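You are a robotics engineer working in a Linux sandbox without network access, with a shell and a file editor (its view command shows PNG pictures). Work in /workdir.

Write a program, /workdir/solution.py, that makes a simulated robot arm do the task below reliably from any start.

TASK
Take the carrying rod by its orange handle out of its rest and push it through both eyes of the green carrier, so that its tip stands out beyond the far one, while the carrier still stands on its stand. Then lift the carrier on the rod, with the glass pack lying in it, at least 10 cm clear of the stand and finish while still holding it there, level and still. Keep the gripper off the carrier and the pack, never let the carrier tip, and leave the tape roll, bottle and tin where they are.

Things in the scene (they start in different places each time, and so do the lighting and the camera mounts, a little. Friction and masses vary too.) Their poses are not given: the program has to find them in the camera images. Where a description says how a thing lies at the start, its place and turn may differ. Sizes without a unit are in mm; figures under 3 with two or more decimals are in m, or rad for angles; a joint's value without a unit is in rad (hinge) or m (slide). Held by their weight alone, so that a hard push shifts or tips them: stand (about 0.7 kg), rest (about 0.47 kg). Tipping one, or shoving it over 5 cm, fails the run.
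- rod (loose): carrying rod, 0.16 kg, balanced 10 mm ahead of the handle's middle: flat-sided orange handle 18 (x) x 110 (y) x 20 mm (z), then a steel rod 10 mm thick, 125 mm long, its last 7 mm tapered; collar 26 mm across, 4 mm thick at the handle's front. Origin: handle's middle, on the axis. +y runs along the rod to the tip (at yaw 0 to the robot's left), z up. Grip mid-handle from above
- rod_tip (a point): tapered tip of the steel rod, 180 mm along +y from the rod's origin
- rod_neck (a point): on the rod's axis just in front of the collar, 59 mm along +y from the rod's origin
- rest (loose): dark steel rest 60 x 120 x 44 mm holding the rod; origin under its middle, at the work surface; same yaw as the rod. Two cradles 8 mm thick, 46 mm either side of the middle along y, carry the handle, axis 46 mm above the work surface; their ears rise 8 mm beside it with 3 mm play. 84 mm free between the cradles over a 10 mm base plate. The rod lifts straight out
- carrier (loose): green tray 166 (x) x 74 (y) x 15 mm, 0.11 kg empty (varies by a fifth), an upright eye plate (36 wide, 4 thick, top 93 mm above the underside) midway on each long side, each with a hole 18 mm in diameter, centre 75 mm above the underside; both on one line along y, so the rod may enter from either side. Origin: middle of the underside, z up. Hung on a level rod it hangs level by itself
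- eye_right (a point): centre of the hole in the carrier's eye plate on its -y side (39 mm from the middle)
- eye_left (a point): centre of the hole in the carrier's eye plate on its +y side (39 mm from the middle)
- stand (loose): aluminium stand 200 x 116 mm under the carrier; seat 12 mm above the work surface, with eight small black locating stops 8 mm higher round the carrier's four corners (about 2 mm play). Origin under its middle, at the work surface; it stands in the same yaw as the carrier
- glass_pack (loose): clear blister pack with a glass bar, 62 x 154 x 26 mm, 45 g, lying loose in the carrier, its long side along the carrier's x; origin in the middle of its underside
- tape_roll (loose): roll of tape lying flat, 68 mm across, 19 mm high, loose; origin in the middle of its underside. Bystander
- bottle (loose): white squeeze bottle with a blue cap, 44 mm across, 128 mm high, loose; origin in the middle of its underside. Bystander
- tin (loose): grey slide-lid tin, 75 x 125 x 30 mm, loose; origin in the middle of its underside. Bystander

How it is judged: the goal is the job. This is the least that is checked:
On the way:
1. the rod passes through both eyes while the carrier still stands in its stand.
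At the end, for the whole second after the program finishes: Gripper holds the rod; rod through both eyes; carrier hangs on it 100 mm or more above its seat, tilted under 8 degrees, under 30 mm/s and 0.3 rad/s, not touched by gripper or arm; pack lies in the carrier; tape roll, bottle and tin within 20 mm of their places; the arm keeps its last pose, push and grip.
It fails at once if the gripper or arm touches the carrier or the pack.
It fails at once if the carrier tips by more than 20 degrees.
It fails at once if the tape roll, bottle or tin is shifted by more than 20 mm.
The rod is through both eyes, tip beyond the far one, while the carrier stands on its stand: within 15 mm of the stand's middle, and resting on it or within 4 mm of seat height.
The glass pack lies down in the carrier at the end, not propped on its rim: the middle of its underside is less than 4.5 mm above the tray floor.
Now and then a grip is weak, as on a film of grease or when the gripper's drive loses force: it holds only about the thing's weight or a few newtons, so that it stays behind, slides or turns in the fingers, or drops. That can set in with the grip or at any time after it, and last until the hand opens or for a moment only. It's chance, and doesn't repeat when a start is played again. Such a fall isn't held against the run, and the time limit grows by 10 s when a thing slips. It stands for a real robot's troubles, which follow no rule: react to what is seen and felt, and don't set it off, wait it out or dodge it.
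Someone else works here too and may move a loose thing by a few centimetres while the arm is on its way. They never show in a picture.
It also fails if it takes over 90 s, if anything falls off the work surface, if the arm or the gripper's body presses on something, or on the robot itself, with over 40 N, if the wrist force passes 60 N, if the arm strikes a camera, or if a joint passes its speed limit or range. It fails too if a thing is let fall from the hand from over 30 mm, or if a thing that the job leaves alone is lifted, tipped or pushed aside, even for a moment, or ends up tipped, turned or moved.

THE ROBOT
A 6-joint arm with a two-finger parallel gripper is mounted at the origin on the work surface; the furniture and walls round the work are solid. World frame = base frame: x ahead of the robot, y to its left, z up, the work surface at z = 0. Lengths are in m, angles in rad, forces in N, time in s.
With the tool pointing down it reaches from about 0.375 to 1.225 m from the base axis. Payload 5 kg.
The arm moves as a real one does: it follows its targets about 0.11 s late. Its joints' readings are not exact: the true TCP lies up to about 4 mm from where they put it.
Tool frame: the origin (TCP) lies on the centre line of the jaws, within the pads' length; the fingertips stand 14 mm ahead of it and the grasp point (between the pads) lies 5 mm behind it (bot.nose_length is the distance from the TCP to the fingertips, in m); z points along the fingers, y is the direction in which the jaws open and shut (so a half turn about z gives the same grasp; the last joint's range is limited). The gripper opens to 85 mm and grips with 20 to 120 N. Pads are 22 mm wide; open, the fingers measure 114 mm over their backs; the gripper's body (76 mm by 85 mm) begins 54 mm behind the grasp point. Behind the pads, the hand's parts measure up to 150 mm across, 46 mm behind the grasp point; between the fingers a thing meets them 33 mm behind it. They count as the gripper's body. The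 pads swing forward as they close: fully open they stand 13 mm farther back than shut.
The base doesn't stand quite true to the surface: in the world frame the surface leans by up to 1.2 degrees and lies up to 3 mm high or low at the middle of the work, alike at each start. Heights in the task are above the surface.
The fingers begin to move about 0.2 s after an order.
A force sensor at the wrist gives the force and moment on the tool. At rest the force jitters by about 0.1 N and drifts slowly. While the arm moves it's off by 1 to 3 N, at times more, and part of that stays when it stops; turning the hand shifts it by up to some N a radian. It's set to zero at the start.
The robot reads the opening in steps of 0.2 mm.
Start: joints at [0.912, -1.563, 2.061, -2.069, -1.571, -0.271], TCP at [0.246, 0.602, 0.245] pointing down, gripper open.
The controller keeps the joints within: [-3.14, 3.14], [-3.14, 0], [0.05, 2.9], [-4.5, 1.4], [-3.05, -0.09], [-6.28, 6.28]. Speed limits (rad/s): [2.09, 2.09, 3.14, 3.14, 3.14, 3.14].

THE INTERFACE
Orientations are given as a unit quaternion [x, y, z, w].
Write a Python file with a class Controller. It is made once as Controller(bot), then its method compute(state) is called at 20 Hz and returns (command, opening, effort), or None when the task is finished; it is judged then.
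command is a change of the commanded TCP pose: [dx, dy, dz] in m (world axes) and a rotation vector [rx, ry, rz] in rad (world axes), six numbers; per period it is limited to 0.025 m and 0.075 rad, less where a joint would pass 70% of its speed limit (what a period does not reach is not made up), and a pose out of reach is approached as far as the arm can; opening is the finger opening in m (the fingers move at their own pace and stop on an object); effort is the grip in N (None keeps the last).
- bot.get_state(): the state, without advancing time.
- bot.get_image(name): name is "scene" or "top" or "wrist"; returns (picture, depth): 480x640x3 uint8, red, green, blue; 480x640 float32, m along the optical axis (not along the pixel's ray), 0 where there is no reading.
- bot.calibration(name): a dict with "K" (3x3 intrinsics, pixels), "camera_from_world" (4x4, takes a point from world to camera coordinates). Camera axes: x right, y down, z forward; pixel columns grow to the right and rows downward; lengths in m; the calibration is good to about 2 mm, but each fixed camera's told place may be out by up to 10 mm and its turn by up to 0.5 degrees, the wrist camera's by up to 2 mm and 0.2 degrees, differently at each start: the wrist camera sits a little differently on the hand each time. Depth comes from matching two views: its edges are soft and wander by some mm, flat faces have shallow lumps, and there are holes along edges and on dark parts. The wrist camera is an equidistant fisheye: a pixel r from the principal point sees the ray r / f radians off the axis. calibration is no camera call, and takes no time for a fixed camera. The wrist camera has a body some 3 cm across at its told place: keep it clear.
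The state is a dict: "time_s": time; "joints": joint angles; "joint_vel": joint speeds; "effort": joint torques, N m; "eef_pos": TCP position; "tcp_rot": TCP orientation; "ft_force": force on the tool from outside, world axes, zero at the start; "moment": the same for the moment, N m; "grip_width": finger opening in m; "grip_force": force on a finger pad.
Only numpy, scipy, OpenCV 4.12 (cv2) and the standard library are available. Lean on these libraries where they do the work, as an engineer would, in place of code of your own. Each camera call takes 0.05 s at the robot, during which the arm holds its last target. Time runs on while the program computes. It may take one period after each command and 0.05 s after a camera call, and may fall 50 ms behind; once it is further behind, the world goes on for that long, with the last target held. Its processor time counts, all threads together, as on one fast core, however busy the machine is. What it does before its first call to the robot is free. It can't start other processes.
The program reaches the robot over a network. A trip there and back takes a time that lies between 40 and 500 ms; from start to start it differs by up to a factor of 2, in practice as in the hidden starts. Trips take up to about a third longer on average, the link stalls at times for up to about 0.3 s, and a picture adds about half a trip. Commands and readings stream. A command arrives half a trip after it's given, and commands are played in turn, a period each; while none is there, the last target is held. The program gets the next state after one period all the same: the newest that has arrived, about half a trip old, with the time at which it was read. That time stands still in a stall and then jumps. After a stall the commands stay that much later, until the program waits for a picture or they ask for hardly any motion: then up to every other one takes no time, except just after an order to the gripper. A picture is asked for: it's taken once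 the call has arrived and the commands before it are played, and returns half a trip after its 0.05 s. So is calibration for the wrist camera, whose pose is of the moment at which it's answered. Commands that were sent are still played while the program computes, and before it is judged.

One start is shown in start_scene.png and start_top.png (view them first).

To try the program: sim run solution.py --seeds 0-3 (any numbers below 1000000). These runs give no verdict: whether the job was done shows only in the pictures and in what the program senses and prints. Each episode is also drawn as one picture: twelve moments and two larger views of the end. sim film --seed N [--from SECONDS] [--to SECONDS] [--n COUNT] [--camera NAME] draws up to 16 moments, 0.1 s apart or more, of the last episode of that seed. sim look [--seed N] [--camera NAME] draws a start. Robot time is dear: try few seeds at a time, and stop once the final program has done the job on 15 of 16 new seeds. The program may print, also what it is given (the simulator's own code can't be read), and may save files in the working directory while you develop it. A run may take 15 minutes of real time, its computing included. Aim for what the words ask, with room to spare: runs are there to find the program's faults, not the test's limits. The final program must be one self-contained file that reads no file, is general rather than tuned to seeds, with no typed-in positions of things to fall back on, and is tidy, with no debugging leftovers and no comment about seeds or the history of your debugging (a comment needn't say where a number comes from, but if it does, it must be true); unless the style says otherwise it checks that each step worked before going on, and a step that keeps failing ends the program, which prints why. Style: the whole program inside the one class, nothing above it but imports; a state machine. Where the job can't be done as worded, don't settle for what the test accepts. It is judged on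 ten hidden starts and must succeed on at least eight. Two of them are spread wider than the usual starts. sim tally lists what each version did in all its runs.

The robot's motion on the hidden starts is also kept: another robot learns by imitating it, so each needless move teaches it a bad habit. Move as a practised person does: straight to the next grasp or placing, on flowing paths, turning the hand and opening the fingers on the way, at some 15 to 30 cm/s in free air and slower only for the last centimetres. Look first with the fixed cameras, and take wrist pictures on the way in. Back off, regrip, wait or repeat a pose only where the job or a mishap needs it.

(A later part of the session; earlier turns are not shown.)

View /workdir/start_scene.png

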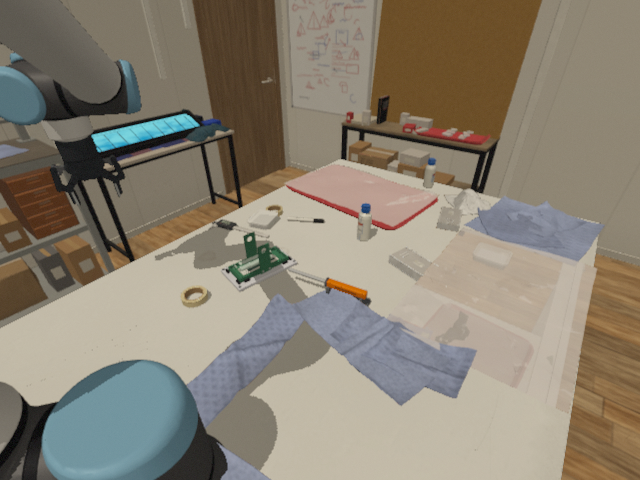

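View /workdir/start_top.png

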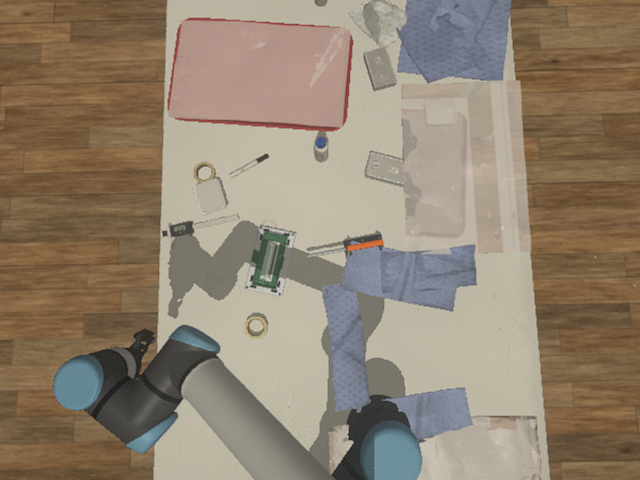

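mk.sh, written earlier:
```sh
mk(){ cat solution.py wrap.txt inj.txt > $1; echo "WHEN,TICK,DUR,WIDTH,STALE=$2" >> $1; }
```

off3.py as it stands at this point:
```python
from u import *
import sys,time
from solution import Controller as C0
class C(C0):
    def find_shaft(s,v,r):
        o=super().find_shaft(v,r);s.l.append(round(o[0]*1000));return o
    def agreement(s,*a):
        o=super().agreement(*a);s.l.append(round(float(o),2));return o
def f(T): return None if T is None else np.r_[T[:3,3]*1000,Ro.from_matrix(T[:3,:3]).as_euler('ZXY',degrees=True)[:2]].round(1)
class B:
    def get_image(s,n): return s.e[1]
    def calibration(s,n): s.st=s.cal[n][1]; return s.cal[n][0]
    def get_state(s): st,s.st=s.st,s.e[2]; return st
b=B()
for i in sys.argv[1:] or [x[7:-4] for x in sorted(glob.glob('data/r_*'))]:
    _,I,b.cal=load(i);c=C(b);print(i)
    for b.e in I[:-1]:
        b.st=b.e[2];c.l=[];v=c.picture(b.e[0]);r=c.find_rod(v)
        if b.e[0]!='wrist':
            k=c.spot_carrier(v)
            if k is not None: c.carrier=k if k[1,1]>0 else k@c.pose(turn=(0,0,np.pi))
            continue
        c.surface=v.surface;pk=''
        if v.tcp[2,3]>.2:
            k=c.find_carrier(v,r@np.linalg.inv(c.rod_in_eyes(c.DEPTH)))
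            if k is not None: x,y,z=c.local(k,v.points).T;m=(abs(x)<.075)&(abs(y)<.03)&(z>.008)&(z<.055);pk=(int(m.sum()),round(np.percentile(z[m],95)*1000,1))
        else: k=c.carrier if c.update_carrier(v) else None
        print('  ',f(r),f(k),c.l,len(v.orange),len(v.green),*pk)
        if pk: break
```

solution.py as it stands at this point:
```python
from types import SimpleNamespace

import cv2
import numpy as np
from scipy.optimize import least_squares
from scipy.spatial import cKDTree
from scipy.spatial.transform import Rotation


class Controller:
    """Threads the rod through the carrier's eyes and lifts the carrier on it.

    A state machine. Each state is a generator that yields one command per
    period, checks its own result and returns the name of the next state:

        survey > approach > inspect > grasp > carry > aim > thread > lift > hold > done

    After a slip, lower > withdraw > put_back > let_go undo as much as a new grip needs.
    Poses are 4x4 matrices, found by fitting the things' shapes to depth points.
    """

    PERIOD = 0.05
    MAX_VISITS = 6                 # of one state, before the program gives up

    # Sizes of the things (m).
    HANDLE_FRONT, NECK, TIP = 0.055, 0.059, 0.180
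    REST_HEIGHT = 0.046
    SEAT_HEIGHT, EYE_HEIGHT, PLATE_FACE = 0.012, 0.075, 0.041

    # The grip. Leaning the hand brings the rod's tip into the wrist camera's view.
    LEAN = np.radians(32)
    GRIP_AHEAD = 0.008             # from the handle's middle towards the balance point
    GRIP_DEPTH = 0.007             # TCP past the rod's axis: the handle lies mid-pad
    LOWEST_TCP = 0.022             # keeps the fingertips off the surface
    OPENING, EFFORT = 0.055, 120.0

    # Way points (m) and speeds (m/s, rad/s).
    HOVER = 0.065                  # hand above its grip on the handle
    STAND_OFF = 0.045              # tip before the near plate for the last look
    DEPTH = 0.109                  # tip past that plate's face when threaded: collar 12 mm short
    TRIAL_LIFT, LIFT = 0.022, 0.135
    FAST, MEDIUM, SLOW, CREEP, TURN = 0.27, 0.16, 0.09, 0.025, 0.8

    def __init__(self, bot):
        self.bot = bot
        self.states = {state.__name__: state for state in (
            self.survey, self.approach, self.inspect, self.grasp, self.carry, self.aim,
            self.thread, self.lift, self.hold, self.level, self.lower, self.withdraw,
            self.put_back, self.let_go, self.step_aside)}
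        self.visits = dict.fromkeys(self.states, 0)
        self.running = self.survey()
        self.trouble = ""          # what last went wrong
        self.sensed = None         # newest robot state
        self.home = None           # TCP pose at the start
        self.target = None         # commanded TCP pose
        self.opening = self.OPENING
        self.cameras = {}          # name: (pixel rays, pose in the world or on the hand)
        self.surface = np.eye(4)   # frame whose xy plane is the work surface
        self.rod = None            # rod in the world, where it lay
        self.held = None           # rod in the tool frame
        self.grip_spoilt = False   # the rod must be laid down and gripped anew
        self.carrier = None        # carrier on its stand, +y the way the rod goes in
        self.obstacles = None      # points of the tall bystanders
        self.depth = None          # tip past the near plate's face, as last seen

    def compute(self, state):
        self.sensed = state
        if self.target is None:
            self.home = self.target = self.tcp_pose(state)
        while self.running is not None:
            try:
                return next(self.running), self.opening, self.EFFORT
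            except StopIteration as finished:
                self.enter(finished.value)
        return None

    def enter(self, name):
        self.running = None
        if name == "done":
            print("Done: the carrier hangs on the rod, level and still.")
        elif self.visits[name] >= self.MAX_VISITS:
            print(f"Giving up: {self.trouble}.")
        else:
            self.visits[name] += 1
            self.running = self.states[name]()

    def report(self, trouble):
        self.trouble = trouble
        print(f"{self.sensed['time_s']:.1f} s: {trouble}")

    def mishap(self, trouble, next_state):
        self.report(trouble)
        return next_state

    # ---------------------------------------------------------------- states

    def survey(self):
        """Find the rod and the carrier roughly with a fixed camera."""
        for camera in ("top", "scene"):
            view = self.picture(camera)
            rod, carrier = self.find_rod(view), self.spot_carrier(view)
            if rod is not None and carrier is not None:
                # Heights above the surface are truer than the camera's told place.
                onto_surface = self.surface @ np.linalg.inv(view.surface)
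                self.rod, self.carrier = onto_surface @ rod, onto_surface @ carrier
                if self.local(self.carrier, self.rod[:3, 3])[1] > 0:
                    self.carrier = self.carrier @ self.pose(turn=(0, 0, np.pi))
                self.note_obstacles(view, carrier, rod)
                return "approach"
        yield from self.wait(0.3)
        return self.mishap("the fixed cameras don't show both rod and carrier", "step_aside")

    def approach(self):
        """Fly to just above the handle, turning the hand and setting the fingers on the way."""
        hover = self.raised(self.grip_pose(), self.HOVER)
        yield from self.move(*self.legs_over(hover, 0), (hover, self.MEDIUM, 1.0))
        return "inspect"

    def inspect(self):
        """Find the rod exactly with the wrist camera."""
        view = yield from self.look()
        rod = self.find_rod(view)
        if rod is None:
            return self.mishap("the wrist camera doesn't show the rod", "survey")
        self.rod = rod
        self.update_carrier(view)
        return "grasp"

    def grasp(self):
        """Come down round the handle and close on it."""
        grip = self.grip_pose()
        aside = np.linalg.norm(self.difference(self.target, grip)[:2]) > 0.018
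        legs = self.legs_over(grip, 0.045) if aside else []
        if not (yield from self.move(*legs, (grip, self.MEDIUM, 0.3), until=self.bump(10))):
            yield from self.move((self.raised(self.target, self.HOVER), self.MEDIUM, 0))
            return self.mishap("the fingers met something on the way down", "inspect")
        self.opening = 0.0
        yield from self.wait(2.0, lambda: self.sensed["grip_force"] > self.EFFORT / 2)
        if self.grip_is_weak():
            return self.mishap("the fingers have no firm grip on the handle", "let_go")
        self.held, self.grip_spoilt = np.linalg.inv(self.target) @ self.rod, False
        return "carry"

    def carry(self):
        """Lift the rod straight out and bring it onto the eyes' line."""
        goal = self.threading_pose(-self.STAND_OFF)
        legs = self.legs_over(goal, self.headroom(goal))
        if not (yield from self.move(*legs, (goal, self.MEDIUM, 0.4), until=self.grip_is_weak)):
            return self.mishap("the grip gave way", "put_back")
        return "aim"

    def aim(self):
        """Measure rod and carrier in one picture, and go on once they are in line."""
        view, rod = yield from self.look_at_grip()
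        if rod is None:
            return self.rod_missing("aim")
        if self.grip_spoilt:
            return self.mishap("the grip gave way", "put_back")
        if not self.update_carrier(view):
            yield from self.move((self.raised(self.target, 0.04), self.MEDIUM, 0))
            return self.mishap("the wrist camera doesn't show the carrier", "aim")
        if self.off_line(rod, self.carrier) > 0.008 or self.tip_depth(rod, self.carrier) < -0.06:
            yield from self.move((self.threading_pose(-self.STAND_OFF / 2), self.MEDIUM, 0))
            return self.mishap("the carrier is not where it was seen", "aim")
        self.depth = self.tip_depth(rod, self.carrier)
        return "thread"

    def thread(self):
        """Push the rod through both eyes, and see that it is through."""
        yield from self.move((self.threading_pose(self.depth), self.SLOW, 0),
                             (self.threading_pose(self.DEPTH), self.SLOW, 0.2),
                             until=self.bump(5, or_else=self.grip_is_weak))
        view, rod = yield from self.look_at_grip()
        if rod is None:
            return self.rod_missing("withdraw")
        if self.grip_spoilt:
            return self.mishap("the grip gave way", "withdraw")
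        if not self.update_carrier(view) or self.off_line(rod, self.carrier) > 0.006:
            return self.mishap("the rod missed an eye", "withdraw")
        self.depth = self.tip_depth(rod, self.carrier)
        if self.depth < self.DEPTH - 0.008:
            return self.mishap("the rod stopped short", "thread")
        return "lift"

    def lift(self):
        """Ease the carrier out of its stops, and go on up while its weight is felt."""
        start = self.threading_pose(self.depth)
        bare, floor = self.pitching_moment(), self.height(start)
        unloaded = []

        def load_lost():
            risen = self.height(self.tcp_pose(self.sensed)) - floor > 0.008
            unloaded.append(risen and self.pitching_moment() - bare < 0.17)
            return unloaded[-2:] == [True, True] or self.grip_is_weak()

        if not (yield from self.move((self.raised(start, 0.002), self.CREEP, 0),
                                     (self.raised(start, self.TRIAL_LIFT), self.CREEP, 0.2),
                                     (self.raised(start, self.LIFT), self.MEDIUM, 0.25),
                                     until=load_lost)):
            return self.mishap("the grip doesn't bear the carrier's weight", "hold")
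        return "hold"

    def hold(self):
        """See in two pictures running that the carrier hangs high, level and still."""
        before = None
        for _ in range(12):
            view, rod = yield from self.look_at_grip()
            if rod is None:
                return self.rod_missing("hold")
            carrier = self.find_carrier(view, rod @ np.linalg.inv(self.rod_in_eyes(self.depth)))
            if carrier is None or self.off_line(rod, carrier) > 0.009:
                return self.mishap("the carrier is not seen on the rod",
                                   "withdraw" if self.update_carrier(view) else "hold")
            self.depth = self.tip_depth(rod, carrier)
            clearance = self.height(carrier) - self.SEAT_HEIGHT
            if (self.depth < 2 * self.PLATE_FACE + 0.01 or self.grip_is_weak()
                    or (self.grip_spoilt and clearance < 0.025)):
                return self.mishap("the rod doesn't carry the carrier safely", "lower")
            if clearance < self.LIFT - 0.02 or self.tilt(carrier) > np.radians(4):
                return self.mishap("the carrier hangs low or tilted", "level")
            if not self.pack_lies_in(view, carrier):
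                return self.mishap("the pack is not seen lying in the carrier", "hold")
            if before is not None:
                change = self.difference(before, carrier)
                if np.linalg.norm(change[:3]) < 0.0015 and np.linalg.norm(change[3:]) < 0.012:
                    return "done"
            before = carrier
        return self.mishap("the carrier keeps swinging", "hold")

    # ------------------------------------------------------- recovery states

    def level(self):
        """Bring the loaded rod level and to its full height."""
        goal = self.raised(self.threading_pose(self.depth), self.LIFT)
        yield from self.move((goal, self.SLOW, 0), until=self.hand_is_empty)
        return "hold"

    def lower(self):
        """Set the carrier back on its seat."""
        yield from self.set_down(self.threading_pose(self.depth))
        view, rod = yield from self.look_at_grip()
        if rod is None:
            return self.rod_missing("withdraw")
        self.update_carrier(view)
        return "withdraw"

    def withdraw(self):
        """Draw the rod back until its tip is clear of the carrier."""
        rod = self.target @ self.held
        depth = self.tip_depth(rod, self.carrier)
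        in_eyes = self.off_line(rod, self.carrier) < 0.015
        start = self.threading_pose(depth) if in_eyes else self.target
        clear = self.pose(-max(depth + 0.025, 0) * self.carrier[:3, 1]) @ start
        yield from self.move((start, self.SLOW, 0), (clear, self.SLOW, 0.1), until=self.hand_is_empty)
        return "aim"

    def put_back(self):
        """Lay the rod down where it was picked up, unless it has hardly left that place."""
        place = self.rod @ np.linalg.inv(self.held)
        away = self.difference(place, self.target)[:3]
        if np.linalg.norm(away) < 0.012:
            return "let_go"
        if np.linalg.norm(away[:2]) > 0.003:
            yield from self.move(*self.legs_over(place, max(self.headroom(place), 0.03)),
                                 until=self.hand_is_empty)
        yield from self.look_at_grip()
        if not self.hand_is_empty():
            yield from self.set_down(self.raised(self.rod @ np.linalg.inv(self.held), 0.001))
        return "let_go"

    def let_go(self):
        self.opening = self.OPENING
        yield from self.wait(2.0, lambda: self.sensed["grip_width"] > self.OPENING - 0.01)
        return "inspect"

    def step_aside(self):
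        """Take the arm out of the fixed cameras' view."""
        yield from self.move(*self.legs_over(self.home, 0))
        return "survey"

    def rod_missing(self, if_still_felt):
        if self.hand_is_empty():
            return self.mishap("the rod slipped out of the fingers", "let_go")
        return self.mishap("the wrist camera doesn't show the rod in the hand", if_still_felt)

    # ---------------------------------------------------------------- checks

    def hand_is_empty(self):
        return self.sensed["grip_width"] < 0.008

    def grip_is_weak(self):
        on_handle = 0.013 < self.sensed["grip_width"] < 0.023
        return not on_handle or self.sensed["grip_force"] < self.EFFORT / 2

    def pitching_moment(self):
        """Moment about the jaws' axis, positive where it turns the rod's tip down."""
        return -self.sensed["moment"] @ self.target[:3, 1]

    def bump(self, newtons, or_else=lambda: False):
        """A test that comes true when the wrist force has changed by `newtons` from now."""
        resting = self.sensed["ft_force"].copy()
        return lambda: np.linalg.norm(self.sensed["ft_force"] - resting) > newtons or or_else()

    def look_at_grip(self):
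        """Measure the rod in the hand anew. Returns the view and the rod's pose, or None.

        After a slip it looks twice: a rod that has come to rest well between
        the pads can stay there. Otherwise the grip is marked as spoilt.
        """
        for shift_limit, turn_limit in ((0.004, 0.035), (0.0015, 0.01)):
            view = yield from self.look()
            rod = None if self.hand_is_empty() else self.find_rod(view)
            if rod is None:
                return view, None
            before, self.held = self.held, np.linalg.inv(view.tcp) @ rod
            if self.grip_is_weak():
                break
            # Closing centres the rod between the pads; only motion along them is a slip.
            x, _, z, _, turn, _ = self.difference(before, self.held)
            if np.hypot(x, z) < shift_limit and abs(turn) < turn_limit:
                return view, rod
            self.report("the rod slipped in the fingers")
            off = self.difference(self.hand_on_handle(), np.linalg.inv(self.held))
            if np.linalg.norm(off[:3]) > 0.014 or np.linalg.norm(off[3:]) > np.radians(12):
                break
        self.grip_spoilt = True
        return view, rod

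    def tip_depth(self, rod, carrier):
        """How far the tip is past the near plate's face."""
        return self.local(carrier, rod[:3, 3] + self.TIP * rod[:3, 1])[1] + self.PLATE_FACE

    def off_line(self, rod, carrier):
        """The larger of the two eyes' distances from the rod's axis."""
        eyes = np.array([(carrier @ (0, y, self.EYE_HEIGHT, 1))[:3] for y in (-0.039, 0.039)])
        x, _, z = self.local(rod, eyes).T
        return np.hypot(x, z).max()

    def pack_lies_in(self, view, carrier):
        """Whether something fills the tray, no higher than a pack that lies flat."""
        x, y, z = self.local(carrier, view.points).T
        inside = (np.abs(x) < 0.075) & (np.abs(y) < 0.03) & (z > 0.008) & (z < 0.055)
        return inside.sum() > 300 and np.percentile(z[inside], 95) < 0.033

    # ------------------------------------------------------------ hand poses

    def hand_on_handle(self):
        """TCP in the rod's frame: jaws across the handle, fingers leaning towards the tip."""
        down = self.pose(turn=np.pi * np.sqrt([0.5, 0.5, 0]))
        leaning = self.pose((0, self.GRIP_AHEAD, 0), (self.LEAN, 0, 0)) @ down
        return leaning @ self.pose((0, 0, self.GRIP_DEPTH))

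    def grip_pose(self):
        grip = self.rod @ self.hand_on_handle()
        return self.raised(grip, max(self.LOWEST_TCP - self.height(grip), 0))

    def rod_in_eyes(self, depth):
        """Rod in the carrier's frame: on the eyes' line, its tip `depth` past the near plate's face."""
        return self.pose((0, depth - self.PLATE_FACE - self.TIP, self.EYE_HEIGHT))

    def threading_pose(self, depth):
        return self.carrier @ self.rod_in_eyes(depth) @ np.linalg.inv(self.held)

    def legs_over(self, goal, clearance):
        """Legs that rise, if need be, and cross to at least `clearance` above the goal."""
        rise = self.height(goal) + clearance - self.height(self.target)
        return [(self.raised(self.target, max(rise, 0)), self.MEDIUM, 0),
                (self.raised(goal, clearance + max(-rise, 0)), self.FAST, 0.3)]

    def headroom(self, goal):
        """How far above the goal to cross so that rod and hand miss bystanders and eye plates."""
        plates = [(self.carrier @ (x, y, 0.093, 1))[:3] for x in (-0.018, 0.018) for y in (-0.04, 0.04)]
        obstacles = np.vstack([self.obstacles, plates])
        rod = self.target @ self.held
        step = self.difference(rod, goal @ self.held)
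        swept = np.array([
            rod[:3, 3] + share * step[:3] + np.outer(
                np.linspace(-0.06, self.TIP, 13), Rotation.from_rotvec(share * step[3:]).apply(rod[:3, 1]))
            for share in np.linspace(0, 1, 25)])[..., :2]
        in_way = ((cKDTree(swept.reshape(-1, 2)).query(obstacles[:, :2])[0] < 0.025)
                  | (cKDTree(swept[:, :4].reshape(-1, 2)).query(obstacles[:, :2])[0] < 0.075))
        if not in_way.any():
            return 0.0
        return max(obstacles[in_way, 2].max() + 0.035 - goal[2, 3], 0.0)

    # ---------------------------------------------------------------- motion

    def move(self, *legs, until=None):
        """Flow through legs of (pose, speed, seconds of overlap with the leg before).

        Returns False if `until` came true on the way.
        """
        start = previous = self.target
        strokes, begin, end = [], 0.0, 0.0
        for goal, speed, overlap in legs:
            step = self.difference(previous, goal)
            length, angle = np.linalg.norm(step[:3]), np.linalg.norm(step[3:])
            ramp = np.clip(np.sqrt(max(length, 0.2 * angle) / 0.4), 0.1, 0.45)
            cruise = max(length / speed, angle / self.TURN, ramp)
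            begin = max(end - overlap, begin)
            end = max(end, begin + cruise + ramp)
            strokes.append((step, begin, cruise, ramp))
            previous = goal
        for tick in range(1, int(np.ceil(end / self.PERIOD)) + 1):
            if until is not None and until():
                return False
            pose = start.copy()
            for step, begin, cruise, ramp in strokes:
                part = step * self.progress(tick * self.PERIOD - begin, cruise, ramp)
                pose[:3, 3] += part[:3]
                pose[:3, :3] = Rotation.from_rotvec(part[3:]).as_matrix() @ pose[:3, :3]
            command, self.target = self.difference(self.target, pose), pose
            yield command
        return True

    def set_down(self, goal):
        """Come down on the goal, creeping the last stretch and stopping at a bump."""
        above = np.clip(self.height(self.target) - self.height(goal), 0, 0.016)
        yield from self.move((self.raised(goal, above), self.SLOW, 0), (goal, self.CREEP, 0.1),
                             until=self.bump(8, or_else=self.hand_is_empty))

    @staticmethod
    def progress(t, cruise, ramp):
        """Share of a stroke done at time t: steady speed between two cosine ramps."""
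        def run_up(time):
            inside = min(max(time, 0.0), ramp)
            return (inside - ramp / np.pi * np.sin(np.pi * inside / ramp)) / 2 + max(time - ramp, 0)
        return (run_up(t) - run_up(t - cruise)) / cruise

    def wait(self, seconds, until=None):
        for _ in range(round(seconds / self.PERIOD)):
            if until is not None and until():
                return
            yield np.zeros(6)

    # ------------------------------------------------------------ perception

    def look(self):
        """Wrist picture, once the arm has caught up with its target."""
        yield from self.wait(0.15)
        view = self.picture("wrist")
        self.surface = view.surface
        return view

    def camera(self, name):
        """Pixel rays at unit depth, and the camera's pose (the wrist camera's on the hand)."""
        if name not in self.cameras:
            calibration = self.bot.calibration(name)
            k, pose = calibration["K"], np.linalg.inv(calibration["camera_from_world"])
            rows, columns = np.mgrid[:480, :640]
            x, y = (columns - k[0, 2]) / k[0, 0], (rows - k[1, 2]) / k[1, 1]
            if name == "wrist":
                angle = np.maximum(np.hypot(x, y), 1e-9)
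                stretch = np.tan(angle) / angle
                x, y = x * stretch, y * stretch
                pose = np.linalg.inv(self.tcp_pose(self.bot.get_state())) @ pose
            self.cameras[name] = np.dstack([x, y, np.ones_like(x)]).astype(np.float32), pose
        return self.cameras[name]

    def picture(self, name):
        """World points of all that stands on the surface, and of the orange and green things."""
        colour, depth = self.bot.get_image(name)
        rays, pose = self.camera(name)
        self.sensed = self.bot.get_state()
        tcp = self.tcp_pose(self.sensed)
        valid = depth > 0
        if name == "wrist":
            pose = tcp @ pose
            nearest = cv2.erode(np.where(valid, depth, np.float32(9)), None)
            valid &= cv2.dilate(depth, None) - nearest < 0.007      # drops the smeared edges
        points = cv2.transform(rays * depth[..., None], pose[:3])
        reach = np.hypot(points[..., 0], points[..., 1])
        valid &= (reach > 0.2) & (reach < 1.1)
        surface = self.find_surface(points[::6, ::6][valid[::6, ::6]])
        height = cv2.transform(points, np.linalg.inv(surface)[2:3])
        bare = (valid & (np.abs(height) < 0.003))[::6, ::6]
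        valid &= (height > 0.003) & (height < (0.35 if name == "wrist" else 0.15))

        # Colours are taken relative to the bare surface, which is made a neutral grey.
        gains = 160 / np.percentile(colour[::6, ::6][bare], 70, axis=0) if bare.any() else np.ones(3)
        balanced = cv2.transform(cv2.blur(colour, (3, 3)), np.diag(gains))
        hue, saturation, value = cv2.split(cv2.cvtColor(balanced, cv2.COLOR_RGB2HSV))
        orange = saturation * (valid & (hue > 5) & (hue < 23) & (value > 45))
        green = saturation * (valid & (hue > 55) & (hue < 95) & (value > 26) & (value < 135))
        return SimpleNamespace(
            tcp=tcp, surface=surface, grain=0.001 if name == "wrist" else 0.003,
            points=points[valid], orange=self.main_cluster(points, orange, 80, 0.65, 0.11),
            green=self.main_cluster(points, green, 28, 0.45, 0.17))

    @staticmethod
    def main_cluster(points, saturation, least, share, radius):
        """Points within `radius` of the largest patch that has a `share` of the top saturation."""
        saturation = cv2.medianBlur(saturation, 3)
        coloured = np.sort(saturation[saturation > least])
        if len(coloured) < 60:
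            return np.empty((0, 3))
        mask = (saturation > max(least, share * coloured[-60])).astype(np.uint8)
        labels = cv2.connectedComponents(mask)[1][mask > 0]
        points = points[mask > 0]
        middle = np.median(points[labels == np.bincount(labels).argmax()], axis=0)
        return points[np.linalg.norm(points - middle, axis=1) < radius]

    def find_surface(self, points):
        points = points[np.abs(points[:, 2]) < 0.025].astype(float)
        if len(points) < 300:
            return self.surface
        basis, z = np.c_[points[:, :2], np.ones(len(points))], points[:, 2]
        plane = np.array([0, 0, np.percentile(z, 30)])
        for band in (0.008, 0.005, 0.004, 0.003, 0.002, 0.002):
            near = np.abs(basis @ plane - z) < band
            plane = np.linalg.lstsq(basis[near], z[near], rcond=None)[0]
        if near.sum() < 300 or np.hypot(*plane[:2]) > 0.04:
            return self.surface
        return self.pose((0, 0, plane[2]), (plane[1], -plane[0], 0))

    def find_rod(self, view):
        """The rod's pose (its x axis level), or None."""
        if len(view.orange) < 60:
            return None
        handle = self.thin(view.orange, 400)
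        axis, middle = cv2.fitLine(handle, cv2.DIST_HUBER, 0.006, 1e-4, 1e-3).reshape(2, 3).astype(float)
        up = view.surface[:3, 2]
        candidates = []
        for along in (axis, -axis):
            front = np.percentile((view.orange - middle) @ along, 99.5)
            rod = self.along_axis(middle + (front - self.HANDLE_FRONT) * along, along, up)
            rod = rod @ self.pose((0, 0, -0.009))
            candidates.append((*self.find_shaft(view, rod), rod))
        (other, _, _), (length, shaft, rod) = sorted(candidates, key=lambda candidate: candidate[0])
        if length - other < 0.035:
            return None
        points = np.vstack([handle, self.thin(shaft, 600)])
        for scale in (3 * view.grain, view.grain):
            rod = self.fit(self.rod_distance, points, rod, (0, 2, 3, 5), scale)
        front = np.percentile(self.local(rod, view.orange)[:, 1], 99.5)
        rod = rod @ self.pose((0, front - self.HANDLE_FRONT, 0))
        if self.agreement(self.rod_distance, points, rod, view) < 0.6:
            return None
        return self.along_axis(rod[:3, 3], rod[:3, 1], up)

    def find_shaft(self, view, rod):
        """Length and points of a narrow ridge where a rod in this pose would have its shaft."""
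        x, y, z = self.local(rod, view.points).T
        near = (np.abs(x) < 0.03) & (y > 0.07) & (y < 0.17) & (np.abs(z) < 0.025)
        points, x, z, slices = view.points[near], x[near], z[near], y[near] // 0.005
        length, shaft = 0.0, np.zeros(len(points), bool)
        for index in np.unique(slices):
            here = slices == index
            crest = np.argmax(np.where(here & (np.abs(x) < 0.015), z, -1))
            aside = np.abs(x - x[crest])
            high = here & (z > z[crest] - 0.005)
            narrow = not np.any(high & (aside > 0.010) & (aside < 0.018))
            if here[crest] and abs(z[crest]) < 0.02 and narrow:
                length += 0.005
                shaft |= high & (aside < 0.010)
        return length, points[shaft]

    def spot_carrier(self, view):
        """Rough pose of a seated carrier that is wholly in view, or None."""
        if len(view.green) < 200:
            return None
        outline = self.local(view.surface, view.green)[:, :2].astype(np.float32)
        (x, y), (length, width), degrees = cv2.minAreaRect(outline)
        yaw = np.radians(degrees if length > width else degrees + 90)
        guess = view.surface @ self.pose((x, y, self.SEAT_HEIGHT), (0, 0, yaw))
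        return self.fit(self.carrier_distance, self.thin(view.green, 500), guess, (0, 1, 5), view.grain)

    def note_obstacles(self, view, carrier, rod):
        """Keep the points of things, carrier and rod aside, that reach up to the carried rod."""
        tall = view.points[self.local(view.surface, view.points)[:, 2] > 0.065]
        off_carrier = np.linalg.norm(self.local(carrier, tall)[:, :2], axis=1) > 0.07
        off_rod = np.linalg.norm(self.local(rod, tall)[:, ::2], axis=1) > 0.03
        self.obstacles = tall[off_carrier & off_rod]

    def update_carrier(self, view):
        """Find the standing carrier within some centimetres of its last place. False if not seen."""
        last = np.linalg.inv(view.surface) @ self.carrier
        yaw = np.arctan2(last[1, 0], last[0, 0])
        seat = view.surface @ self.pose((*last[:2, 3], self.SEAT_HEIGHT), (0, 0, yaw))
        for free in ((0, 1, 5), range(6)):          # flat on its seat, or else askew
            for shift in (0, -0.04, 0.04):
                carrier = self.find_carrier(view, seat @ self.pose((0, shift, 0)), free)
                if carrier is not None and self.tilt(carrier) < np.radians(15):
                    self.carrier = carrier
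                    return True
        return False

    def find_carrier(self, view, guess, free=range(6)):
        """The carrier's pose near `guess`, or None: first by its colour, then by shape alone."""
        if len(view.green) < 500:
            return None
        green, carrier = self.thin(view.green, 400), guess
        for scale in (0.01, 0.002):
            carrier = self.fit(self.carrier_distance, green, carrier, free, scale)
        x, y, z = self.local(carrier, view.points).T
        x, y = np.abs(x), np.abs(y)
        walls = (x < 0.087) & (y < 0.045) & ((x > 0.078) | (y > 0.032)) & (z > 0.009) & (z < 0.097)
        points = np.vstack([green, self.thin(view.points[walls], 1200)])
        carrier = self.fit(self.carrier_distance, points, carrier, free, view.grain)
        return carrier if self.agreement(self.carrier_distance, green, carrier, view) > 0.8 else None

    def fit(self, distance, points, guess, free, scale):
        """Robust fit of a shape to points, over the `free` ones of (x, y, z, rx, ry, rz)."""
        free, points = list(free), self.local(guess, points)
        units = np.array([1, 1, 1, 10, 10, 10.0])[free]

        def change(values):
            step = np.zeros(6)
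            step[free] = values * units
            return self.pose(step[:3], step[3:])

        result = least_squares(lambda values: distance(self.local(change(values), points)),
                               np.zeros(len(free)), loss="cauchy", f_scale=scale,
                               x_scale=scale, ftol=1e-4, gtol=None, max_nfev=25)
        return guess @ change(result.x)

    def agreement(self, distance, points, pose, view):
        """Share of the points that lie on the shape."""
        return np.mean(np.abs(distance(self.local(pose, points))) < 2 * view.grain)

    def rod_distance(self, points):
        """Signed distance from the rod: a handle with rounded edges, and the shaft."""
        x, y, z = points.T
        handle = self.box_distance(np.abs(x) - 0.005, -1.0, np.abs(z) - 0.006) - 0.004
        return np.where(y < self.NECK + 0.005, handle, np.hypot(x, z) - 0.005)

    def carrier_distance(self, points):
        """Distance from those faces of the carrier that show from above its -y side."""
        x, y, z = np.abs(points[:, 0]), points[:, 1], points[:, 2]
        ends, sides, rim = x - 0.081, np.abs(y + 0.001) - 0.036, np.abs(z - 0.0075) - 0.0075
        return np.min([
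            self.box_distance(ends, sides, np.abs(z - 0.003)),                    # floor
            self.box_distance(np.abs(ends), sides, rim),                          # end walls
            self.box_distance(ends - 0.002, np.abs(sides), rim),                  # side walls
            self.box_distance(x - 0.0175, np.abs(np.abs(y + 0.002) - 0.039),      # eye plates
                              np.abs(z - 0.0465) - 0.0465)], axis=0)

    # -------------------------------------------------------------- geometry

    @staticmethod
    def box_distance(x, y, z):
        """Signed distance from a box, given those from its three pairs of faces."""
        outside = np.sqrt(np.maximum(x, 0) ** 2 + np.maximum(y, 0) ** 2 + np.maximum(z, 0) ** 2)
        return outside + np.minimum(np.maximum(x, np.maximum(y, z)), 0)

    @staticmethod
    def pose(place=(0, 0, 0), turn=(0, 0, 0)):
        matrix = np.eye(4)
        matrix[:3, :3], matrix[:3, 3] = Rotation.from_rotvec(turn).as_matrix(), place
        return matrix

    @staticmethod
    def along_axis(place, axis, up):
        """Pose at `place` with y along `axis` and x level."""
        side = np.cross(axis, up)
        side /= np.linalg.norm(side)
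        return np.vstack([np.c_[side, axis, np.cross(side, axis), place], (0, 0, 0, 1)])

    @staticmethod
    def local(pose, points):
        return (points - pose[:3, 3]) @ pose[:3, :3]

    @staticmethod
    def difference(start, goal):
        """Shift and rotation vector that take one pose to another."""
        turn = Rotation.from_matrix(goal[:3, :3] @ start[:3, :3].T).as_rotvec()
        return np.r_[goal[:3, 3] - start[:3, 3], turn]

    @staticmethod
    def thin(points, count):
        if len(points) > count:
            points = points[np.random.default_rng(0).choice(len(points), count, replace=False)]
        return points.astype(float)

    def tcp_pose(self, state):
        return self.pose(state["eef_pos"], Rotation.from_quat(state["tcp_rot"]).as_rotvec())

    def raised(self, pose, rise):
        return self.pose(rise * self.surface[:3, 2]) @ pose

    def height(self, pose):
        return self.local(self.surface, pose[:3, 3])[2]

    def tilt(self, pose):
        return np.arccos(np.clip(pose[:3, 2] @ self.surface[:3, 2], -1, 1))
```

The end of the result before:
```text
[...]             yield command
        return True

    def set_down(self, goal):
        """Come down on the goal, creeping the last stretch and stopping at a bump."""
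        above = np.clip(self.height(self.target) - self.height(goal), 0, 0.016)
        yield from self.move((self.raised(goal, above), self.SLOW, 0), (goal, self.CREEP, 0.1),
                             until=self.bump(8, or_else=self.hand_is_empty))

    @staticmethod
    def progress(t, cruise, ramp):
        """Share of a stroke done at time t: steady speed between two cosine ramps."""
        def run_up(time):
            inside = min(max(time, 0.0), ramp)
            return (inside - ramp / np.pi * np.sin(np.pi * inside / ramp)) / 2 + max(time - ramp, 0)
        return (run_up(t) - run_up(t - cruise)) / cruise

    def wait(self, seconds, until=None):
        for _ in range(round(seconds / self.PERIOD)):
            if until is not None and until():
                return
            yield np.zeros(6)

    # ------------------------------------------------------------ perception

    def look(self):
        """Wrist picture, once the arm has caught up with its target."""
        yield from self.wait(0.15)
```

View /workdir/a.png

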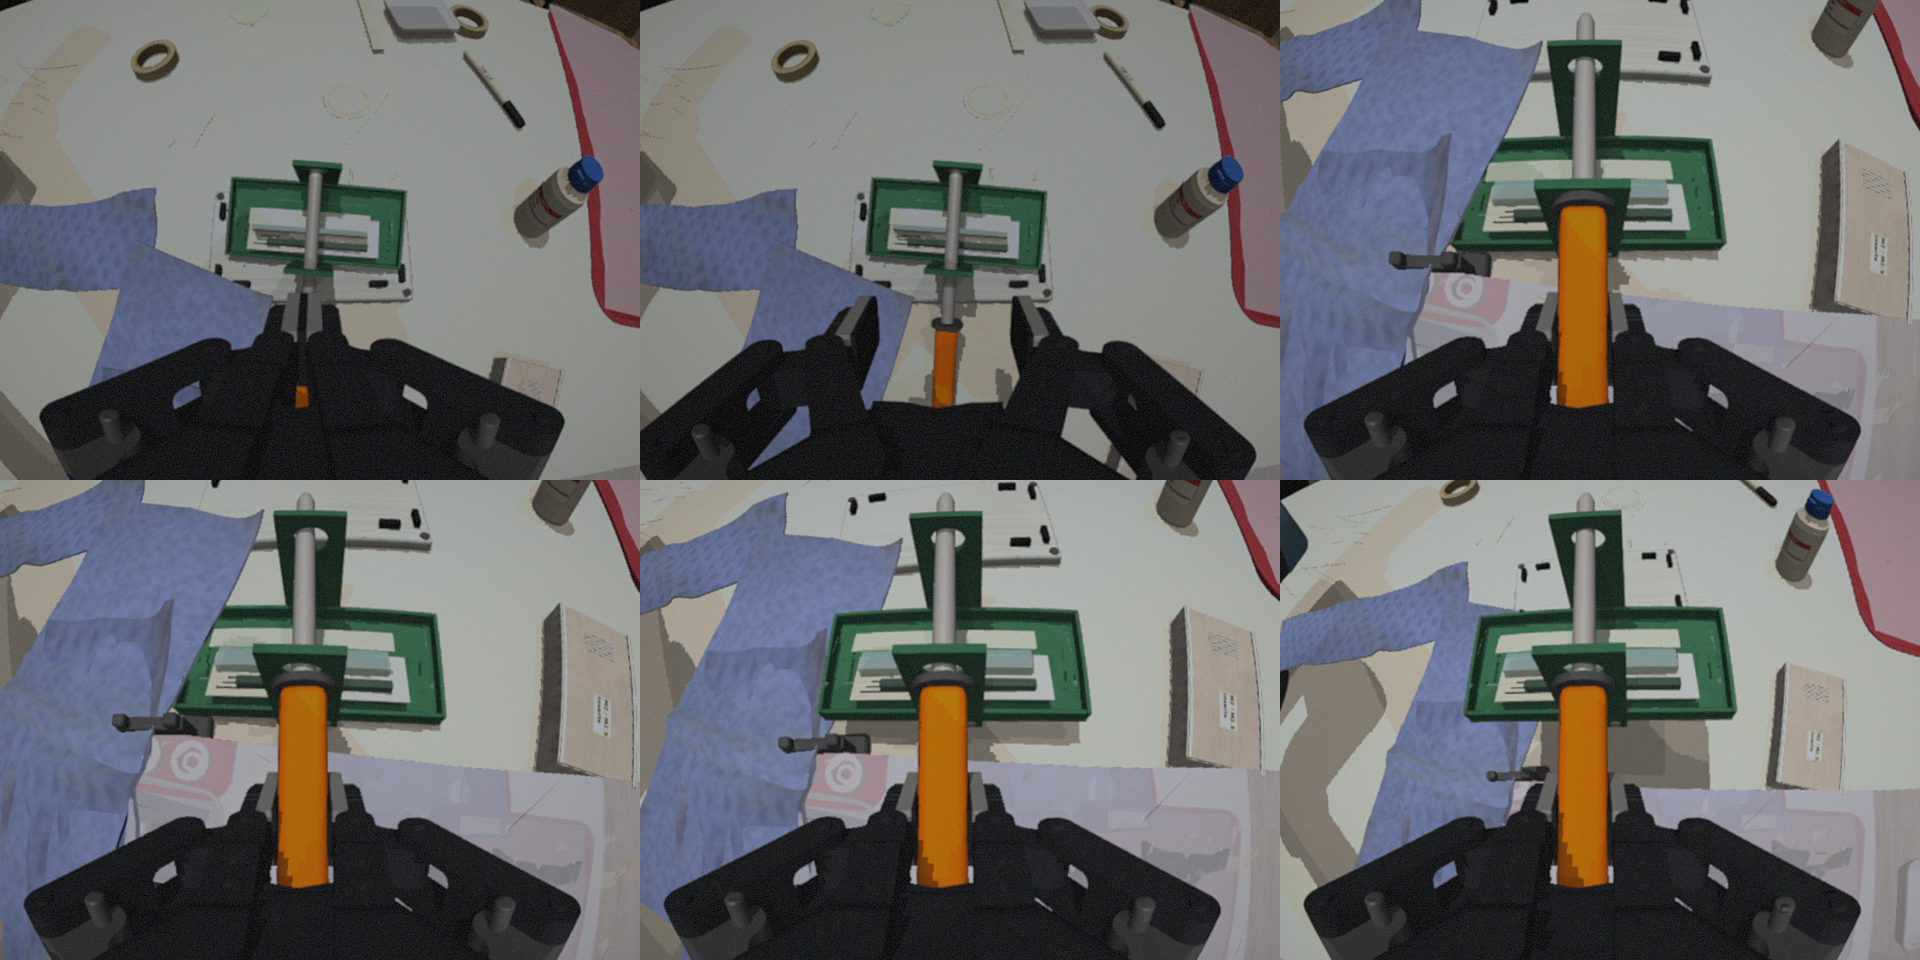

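```bash
cd /workdir; python3 - <<'E'
s=open('solution.py').read()
def between(a,b,new):
    global s
    i=s.index(a);j=s.index(b,i);s=s[:i]+new+s[j:]
def rep(a,b):
    global s
    assert a in s,a
    s=s.replace(a,b)
rep('    REST_HEIGHT = 0.046\n','')
rep('self.put_back, self.let_go, self.step_aside','self.put_back, self.let_go, self.straighten, self.step_aside')
rep('''False
        return "carry"
''','''False
        return "straighten" if self.in_near_eye(self.rod) else "carry"
''')
rep('''    def step_aside''','''    def straighten(self):
        """Raise the handle of a rod that was left in the eyes, so that the carrier stands up."""
        depth = self.tip_depth(self.rod, self.carrier)
        self.carrier = self.upright(self.carrier)
        goal = self.raised(self.threading_pose(depth), 0.003)
        yield from self.move((goal, self.SLOW / 2, 0), until=self.hand_is_empty)
        return "aim"

    def step_aside''')
rep('''        if self.grip_spoilt:
            return self.mishap("the grip gave way", "put_back")
        if not self.update_carrier(view):
''','''        seen = self.update_carrier(view)
        if self.in_near_eye(rod) and (self.grip_spoilt or not seen
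                                      or self.off_line(rod, self.carrier) > 0.008):
            return self.mishap("the rod can't go on from where it sits in the eye", "withdraw")
        if self.grip_spoilt:
            return self.mishap("the rod needs a new grip", "put_back")
        if not seen:
''')
rep('''        in_eyes = self.off_line(rod, self.carrier) < 0.015
        start = self.threading_pose(depth) if in_eyes else self.target''','''        start = self.threading_pose(depth) if self.in_near_eye(rod) else self.target''')
rep('''    def pack_lies_in''','''    def in_near_eye(self, rod):
        x, y, z = self.local(rod, (self.carrier @ (0, -self.PLATE_FACE, self.EYE_HEIGHT, 1))[:3])
        return np.hypot(x, z) < 0.012 and 0 < y < self.TIP

    def pack_lies_in''')
rep('''        goal = self.raised(self.threading_pose(self.depth), self.LIFT)
''','''        self.carrier = self.upright(self.carrier)
        goal = self.raised(self.threading_pose(self.depth), self.LIFT)
''')
rep('''            before, self.held = self.held''','''            rod = self.along_axis(rod[:3, 3], rod[:3, 1], -view.tcp[:3, 2])    # flat on the pads
            before, self.held = self.held''')
between('        last = np.linalg.inv(view.surface) @ self.carrier','        for free in','        seat = self.upright(self.carrier)\n')
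rep('self.tilt(carrier) < np.radians(15)','self.tilt(carrier) < np.radians(40)')
rep('"""Pose at `place` with y along `axis` and x level."""','"""Pose at `place` with y along `axis` and x square to `up`."""')
s+='''
    def upright(self, carrier):
        """The carrier's pose with the same place and yaw, but flat at seat height."""
        on_surface = np.linalg.inv(self.surface) @ carrier
        yaw = np.arctan2(on_surface[1, 0], on_surface[0, 0])
        return self.surface @ self.pose((*on_surface[:2, 3], self.SEAT_HEIGHT), (0, 0, yaw))
'''
open('solution.py','w').write(s)
E
cat > off4.py <<'E'
exec(open('off3.py').read().split('for i in sys')[0])
L=[]
for i in ('8780147835','8739676658'):
    _,I,b.cal=load(i);c=C(b);b.e=I[-1];b.st=b.e[2];c.l=[];v=c.picture('wrist');r=c.find_rod(v);k=c.find_carrier(v,r@np.linalg.inv(c.rod_in_eyes(c.DEPTH)))
    p=c.local(k,v.points);x,y,z=p.T;m=(abs(x)<.075)&(abs(y)<.03)&(z>.008)&(z<.055);print(m.sum(),np.percentile(z[m],[50,90,95]))
    L.append(scat([p[abs(x)<.075][:,1:]],[-.06,-.01],[.06,.06],6000))
cv2.imwrite('a.png',np.hstack(L))
E
python3 off4.py
. ./mk.sh; mk devB.py "'thread',17,6,.024,0"; mk devA.py "'lift',2,4,.019,0"
sim run devB.py --seeds 22 > logB; sim run devA.py --seeds 18 > logA; grep -v 'car None' logB logA -h
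```

View /workdir/a.png

```text
6343 [0.0176 0.0324 0.033 ]
3940 [0.0283 0.0296 0.0298]
seed 22: ran (28.24 s, 0.15 s of it while the program computed)
  peaks (forces smoothed over 0.04 s; joint_speed as a share of its limit): {'wrist_N': 8.05, 'joint_speed': 0.4}
  printed:
    id 5446571244
        rod ([508.3, -145.2, 45.4, 3.9, 0.4, 0.0], 'tcp in rod', [-209.2, 761.6, 196.1, -26.2, 0.1, 0.4]) lag 0.0
    0.32 == approach
    4.17 == inspect
        rod ([515.0, -140.5, 46.2, 5.8, 0.0, -0.0], 'tcp in rod', [-5.9, 7.0, 57.4, -2.2, 32.8, 0.6]) lag 0.0
        car ([574.9, 130.6, 12.0, 6.5, 0.0, 0.0], 'rod in car', [-90.1, -262.7, 34.2, -0.6, 0.0, -0.0]) 5475
    5.51 == grasp
    7.38 == carry
    8.65 == aim
        rod ([606.1, -133.9, 87.3, 6.5, -0.0, 0.0], 'tcp in rod', [-1.3, 12.1, -5.9, -0.0, 32.0, -0.0]) lag 0.1
        car ([575.2, 130.4, 12.0, 6.2, 0.0, 0.0], 'rod in car', [2.4, -266.1, 75.3, 0.4, -0.0, 0.0]) 4807
    9.47 == thread
    INJECT 10.2583
    11.9 s: the rod slipped out of the fingers
    11.88 == let_go
    12.82 == inspect
        rod None lag 0.0
    13.6 s: the wrist camera doesn't show the rod
    13.58 == survey
        rod None lag 0.0
        rod ([588.7, -64.1, 27.3, 6.8, 18.8, 0.0], 'tcp in rod', [6.2, 79.0, 33.2, -0.4, 13.6, -0.6]) lag 0.0
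    14.79 == approach
    15.71 == inspect
        rod ([597.2, -63.6, 27.8, 6.2, 19.7, -0.0], 'tcp in rod', [-8.4, 33.6, 53.6, 0.3, 31.1, 0.4]) lag 0.0
        car ([575.6, 130.8, 12.0, 6.3, 0.0, 0.0], 'rod in car', [0.2, -195.7, 15.8, -0.1, 19.7, -0.0]) 8345
    16.51 == grasp
    18.21 == straighten
    20.01 == aim
        rod ([599.5, -74.5, 90.2, 6.5, -0.0, 0.0], 'tcp in rod', [-1.4, 12.2, -5.8, -0.2, 32.1, -0.1]) lag 0.1
        car ([575.1, 130.6, 12.0, 6.4, 0.0, 0.0], 'rod in car', [1.5, -206.6, 78.2, 0.2, -0.0, -0.0]) 9321
    20.79 == thread
        rod ([587.1, 19.5, 87.6, 6.3, -0.0, -0.0], 'tcp in rod', [-1.2, 12.1, -5.9, -0.2, 32.1, 0.2]) lag 0.1
        car ([574.8, 130.5, 12.0, 6.3, 0.0, 0.0], 'rod in car', [0.1, -111.7, 75.6, -0.0, -0.0, 0.0]) 18720
    23.15 == lift
    25.12 == hold
        rod ([586.8, 19.6, 222.0, 6.3, -0.2, 0.0], 'tcp in rod', [-1.2, 12.0, -5.9, -0.2, 32.2, 0.1]) lag 0.2
        car ([575.5, 130.1, 142.9, 6.4, -0.3, -0.3], 'rod in car', [-0.8, -111.6, 78.5, -0.2, 0.2, 0.3]) 16980
        rod ([587.0, 19.6, 222.1, 6.3, -0.1, 0.0], 'tcp in rod', [-1.3, 12.0, -5.8, -0.2, 32.2, 0.1]) lag 0.2
        car ([575.6, 130.1, 143.1, 6.4, -0.3, -0.3], 'rod in car', [-0.5, -111.6, 78.3, -0.1, 0.2, 0.3]) 17044
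    26.62 == done
    Done: the carrier hangs on the rod, level and still.
seed 22 drawn, picture: /workdir/pics/film_48_22.png
1 run
seed 18: stopped at 24.57 s: the force at the wrist passed 60 N (24.57 s, 0.05 s of it while the program computed)
  peaks (forces smoothed over 0.04 s; joint_speed as a share of its limit): {'wrist_N': 67.3, 'joint_speed': 0.37}
  printed:
    id 5498287828
        rod ([554.7, 53.6, 44.0, -31.2, 1.0, 0.0], 'tcp in rod', [-546.4, 310.7, 209.5, 9.0, -0.6, 0.6]) lag 0.0
    0.35 == approach
    3.41 == inspect
        rod ([550.3, 45.0, 45.9, -30.1, 0.1, -0.0], 'tcp in rod', [0.7, 20.9, 57.1, -1.4, 33.2, 0.6]) lag 0.0
        car ([424.9, 222.9, 12.0, -16.6, 0.0, 0.0], 'rod in car', [171.1, -134.6, 33.9, -13.5, 0.1, -0.0]) 8660
    4.38 == grasp
    6.01 == carry
    7.64 == aim
        rod ([349.9, -32.5, 86.2, -16.7, -0.1, 0.0], 'tcp in rod', [-1.3, 12.2, -6.4, 0.0, 32.0, 0.1]) lag 0.1
        car ([424.3, 224.2, 12.0, -16.5, 0.0, 0.0], 'rod in car', [1.8, -267.2, 74.2, -0.2, -0.1, 0.0]) 5740
    8.21 == thread
        rod ([392.0, 116.8, 87.9, -16.7, 0.1, -0.0], 'tcp in rod', [-1.1, 12.2, -6.4, 0.3, 32.0, -0.2]) lag 0.1
        car ([423.9, 224.5, 12.0, -16.8, 0.0, 0.0], 'rod in car', [0.5, -112.3, 75.9, 0.1, 0.1, -0.0]) 19200
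    10.99 == lift
    INJECT 11.1167
    11.6 s: the grip doesn't bear the carrier's weight
    11.59 == hold
    12.2 s: the rod slipped out of the fingers
    12.22 == let_go
    13.01 == inspect
        rod ([378.7, 74.9, 31.0, -17.0, 23.8, -0.0], 'tcp in rod', [-1.3, 77.1, 35.7, 0.5, 8.2, 0.1]) lag 0.0
        car ([425.0, 226.7, 12.0, -16.7, 0.0, 0.0], 'rod in car', [-0.7, -158.8, 19.0, -0.3, 23.8, 0.0]) 18356
    13.63 == grasp
    15.88 == straighten
    17.62 == aim
        rod ([376.1, 59.0, 89.7, -16.8, 0.1, 0.0], 'tcp in rod', [-1.4, 12.3, -6.2, 0.0, 31.9, 0.1]) lag 0.1
        car ([425.1, 226.7, 12.0, -16.6, 0.0, 0.0], 'rod in car', [1.0, -174.7, 77.7, -0.1, 0.1, -0.0]) 13489
    18.2 s: the rod can't go on from where it sits in the eye
    18.24 == withdraw
    19.60 == aim
        rod ([354.9, -8.8, 86.6, -16.6, -0.0, 0.0], 'tcp in rod', [-1.5, 12.1, -6.2, -0.0, 31.9, 0.1]) lag 0.1
        car ([425.3, 226.6, 12.0, -16.6, 0.0, 0.0], 'rod in car', [-0.1, -245.7, 74.6, 0.1, -0.0, -0.0]) 7079
    20.1 s: the rod needs a new grip
    20.12 == put_back
        rod ([378.7, 74.9, 140.7, -17.1, 23.7, 0.0], 'tcp in rod', [-1.4, 12.3, -6.2, -0.1, 31.9, 0.2]) lag 0.1
    24.43 == let_go
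seed 18 drawn, picture: /workdir/pics/film_49_18.png
1 run
```

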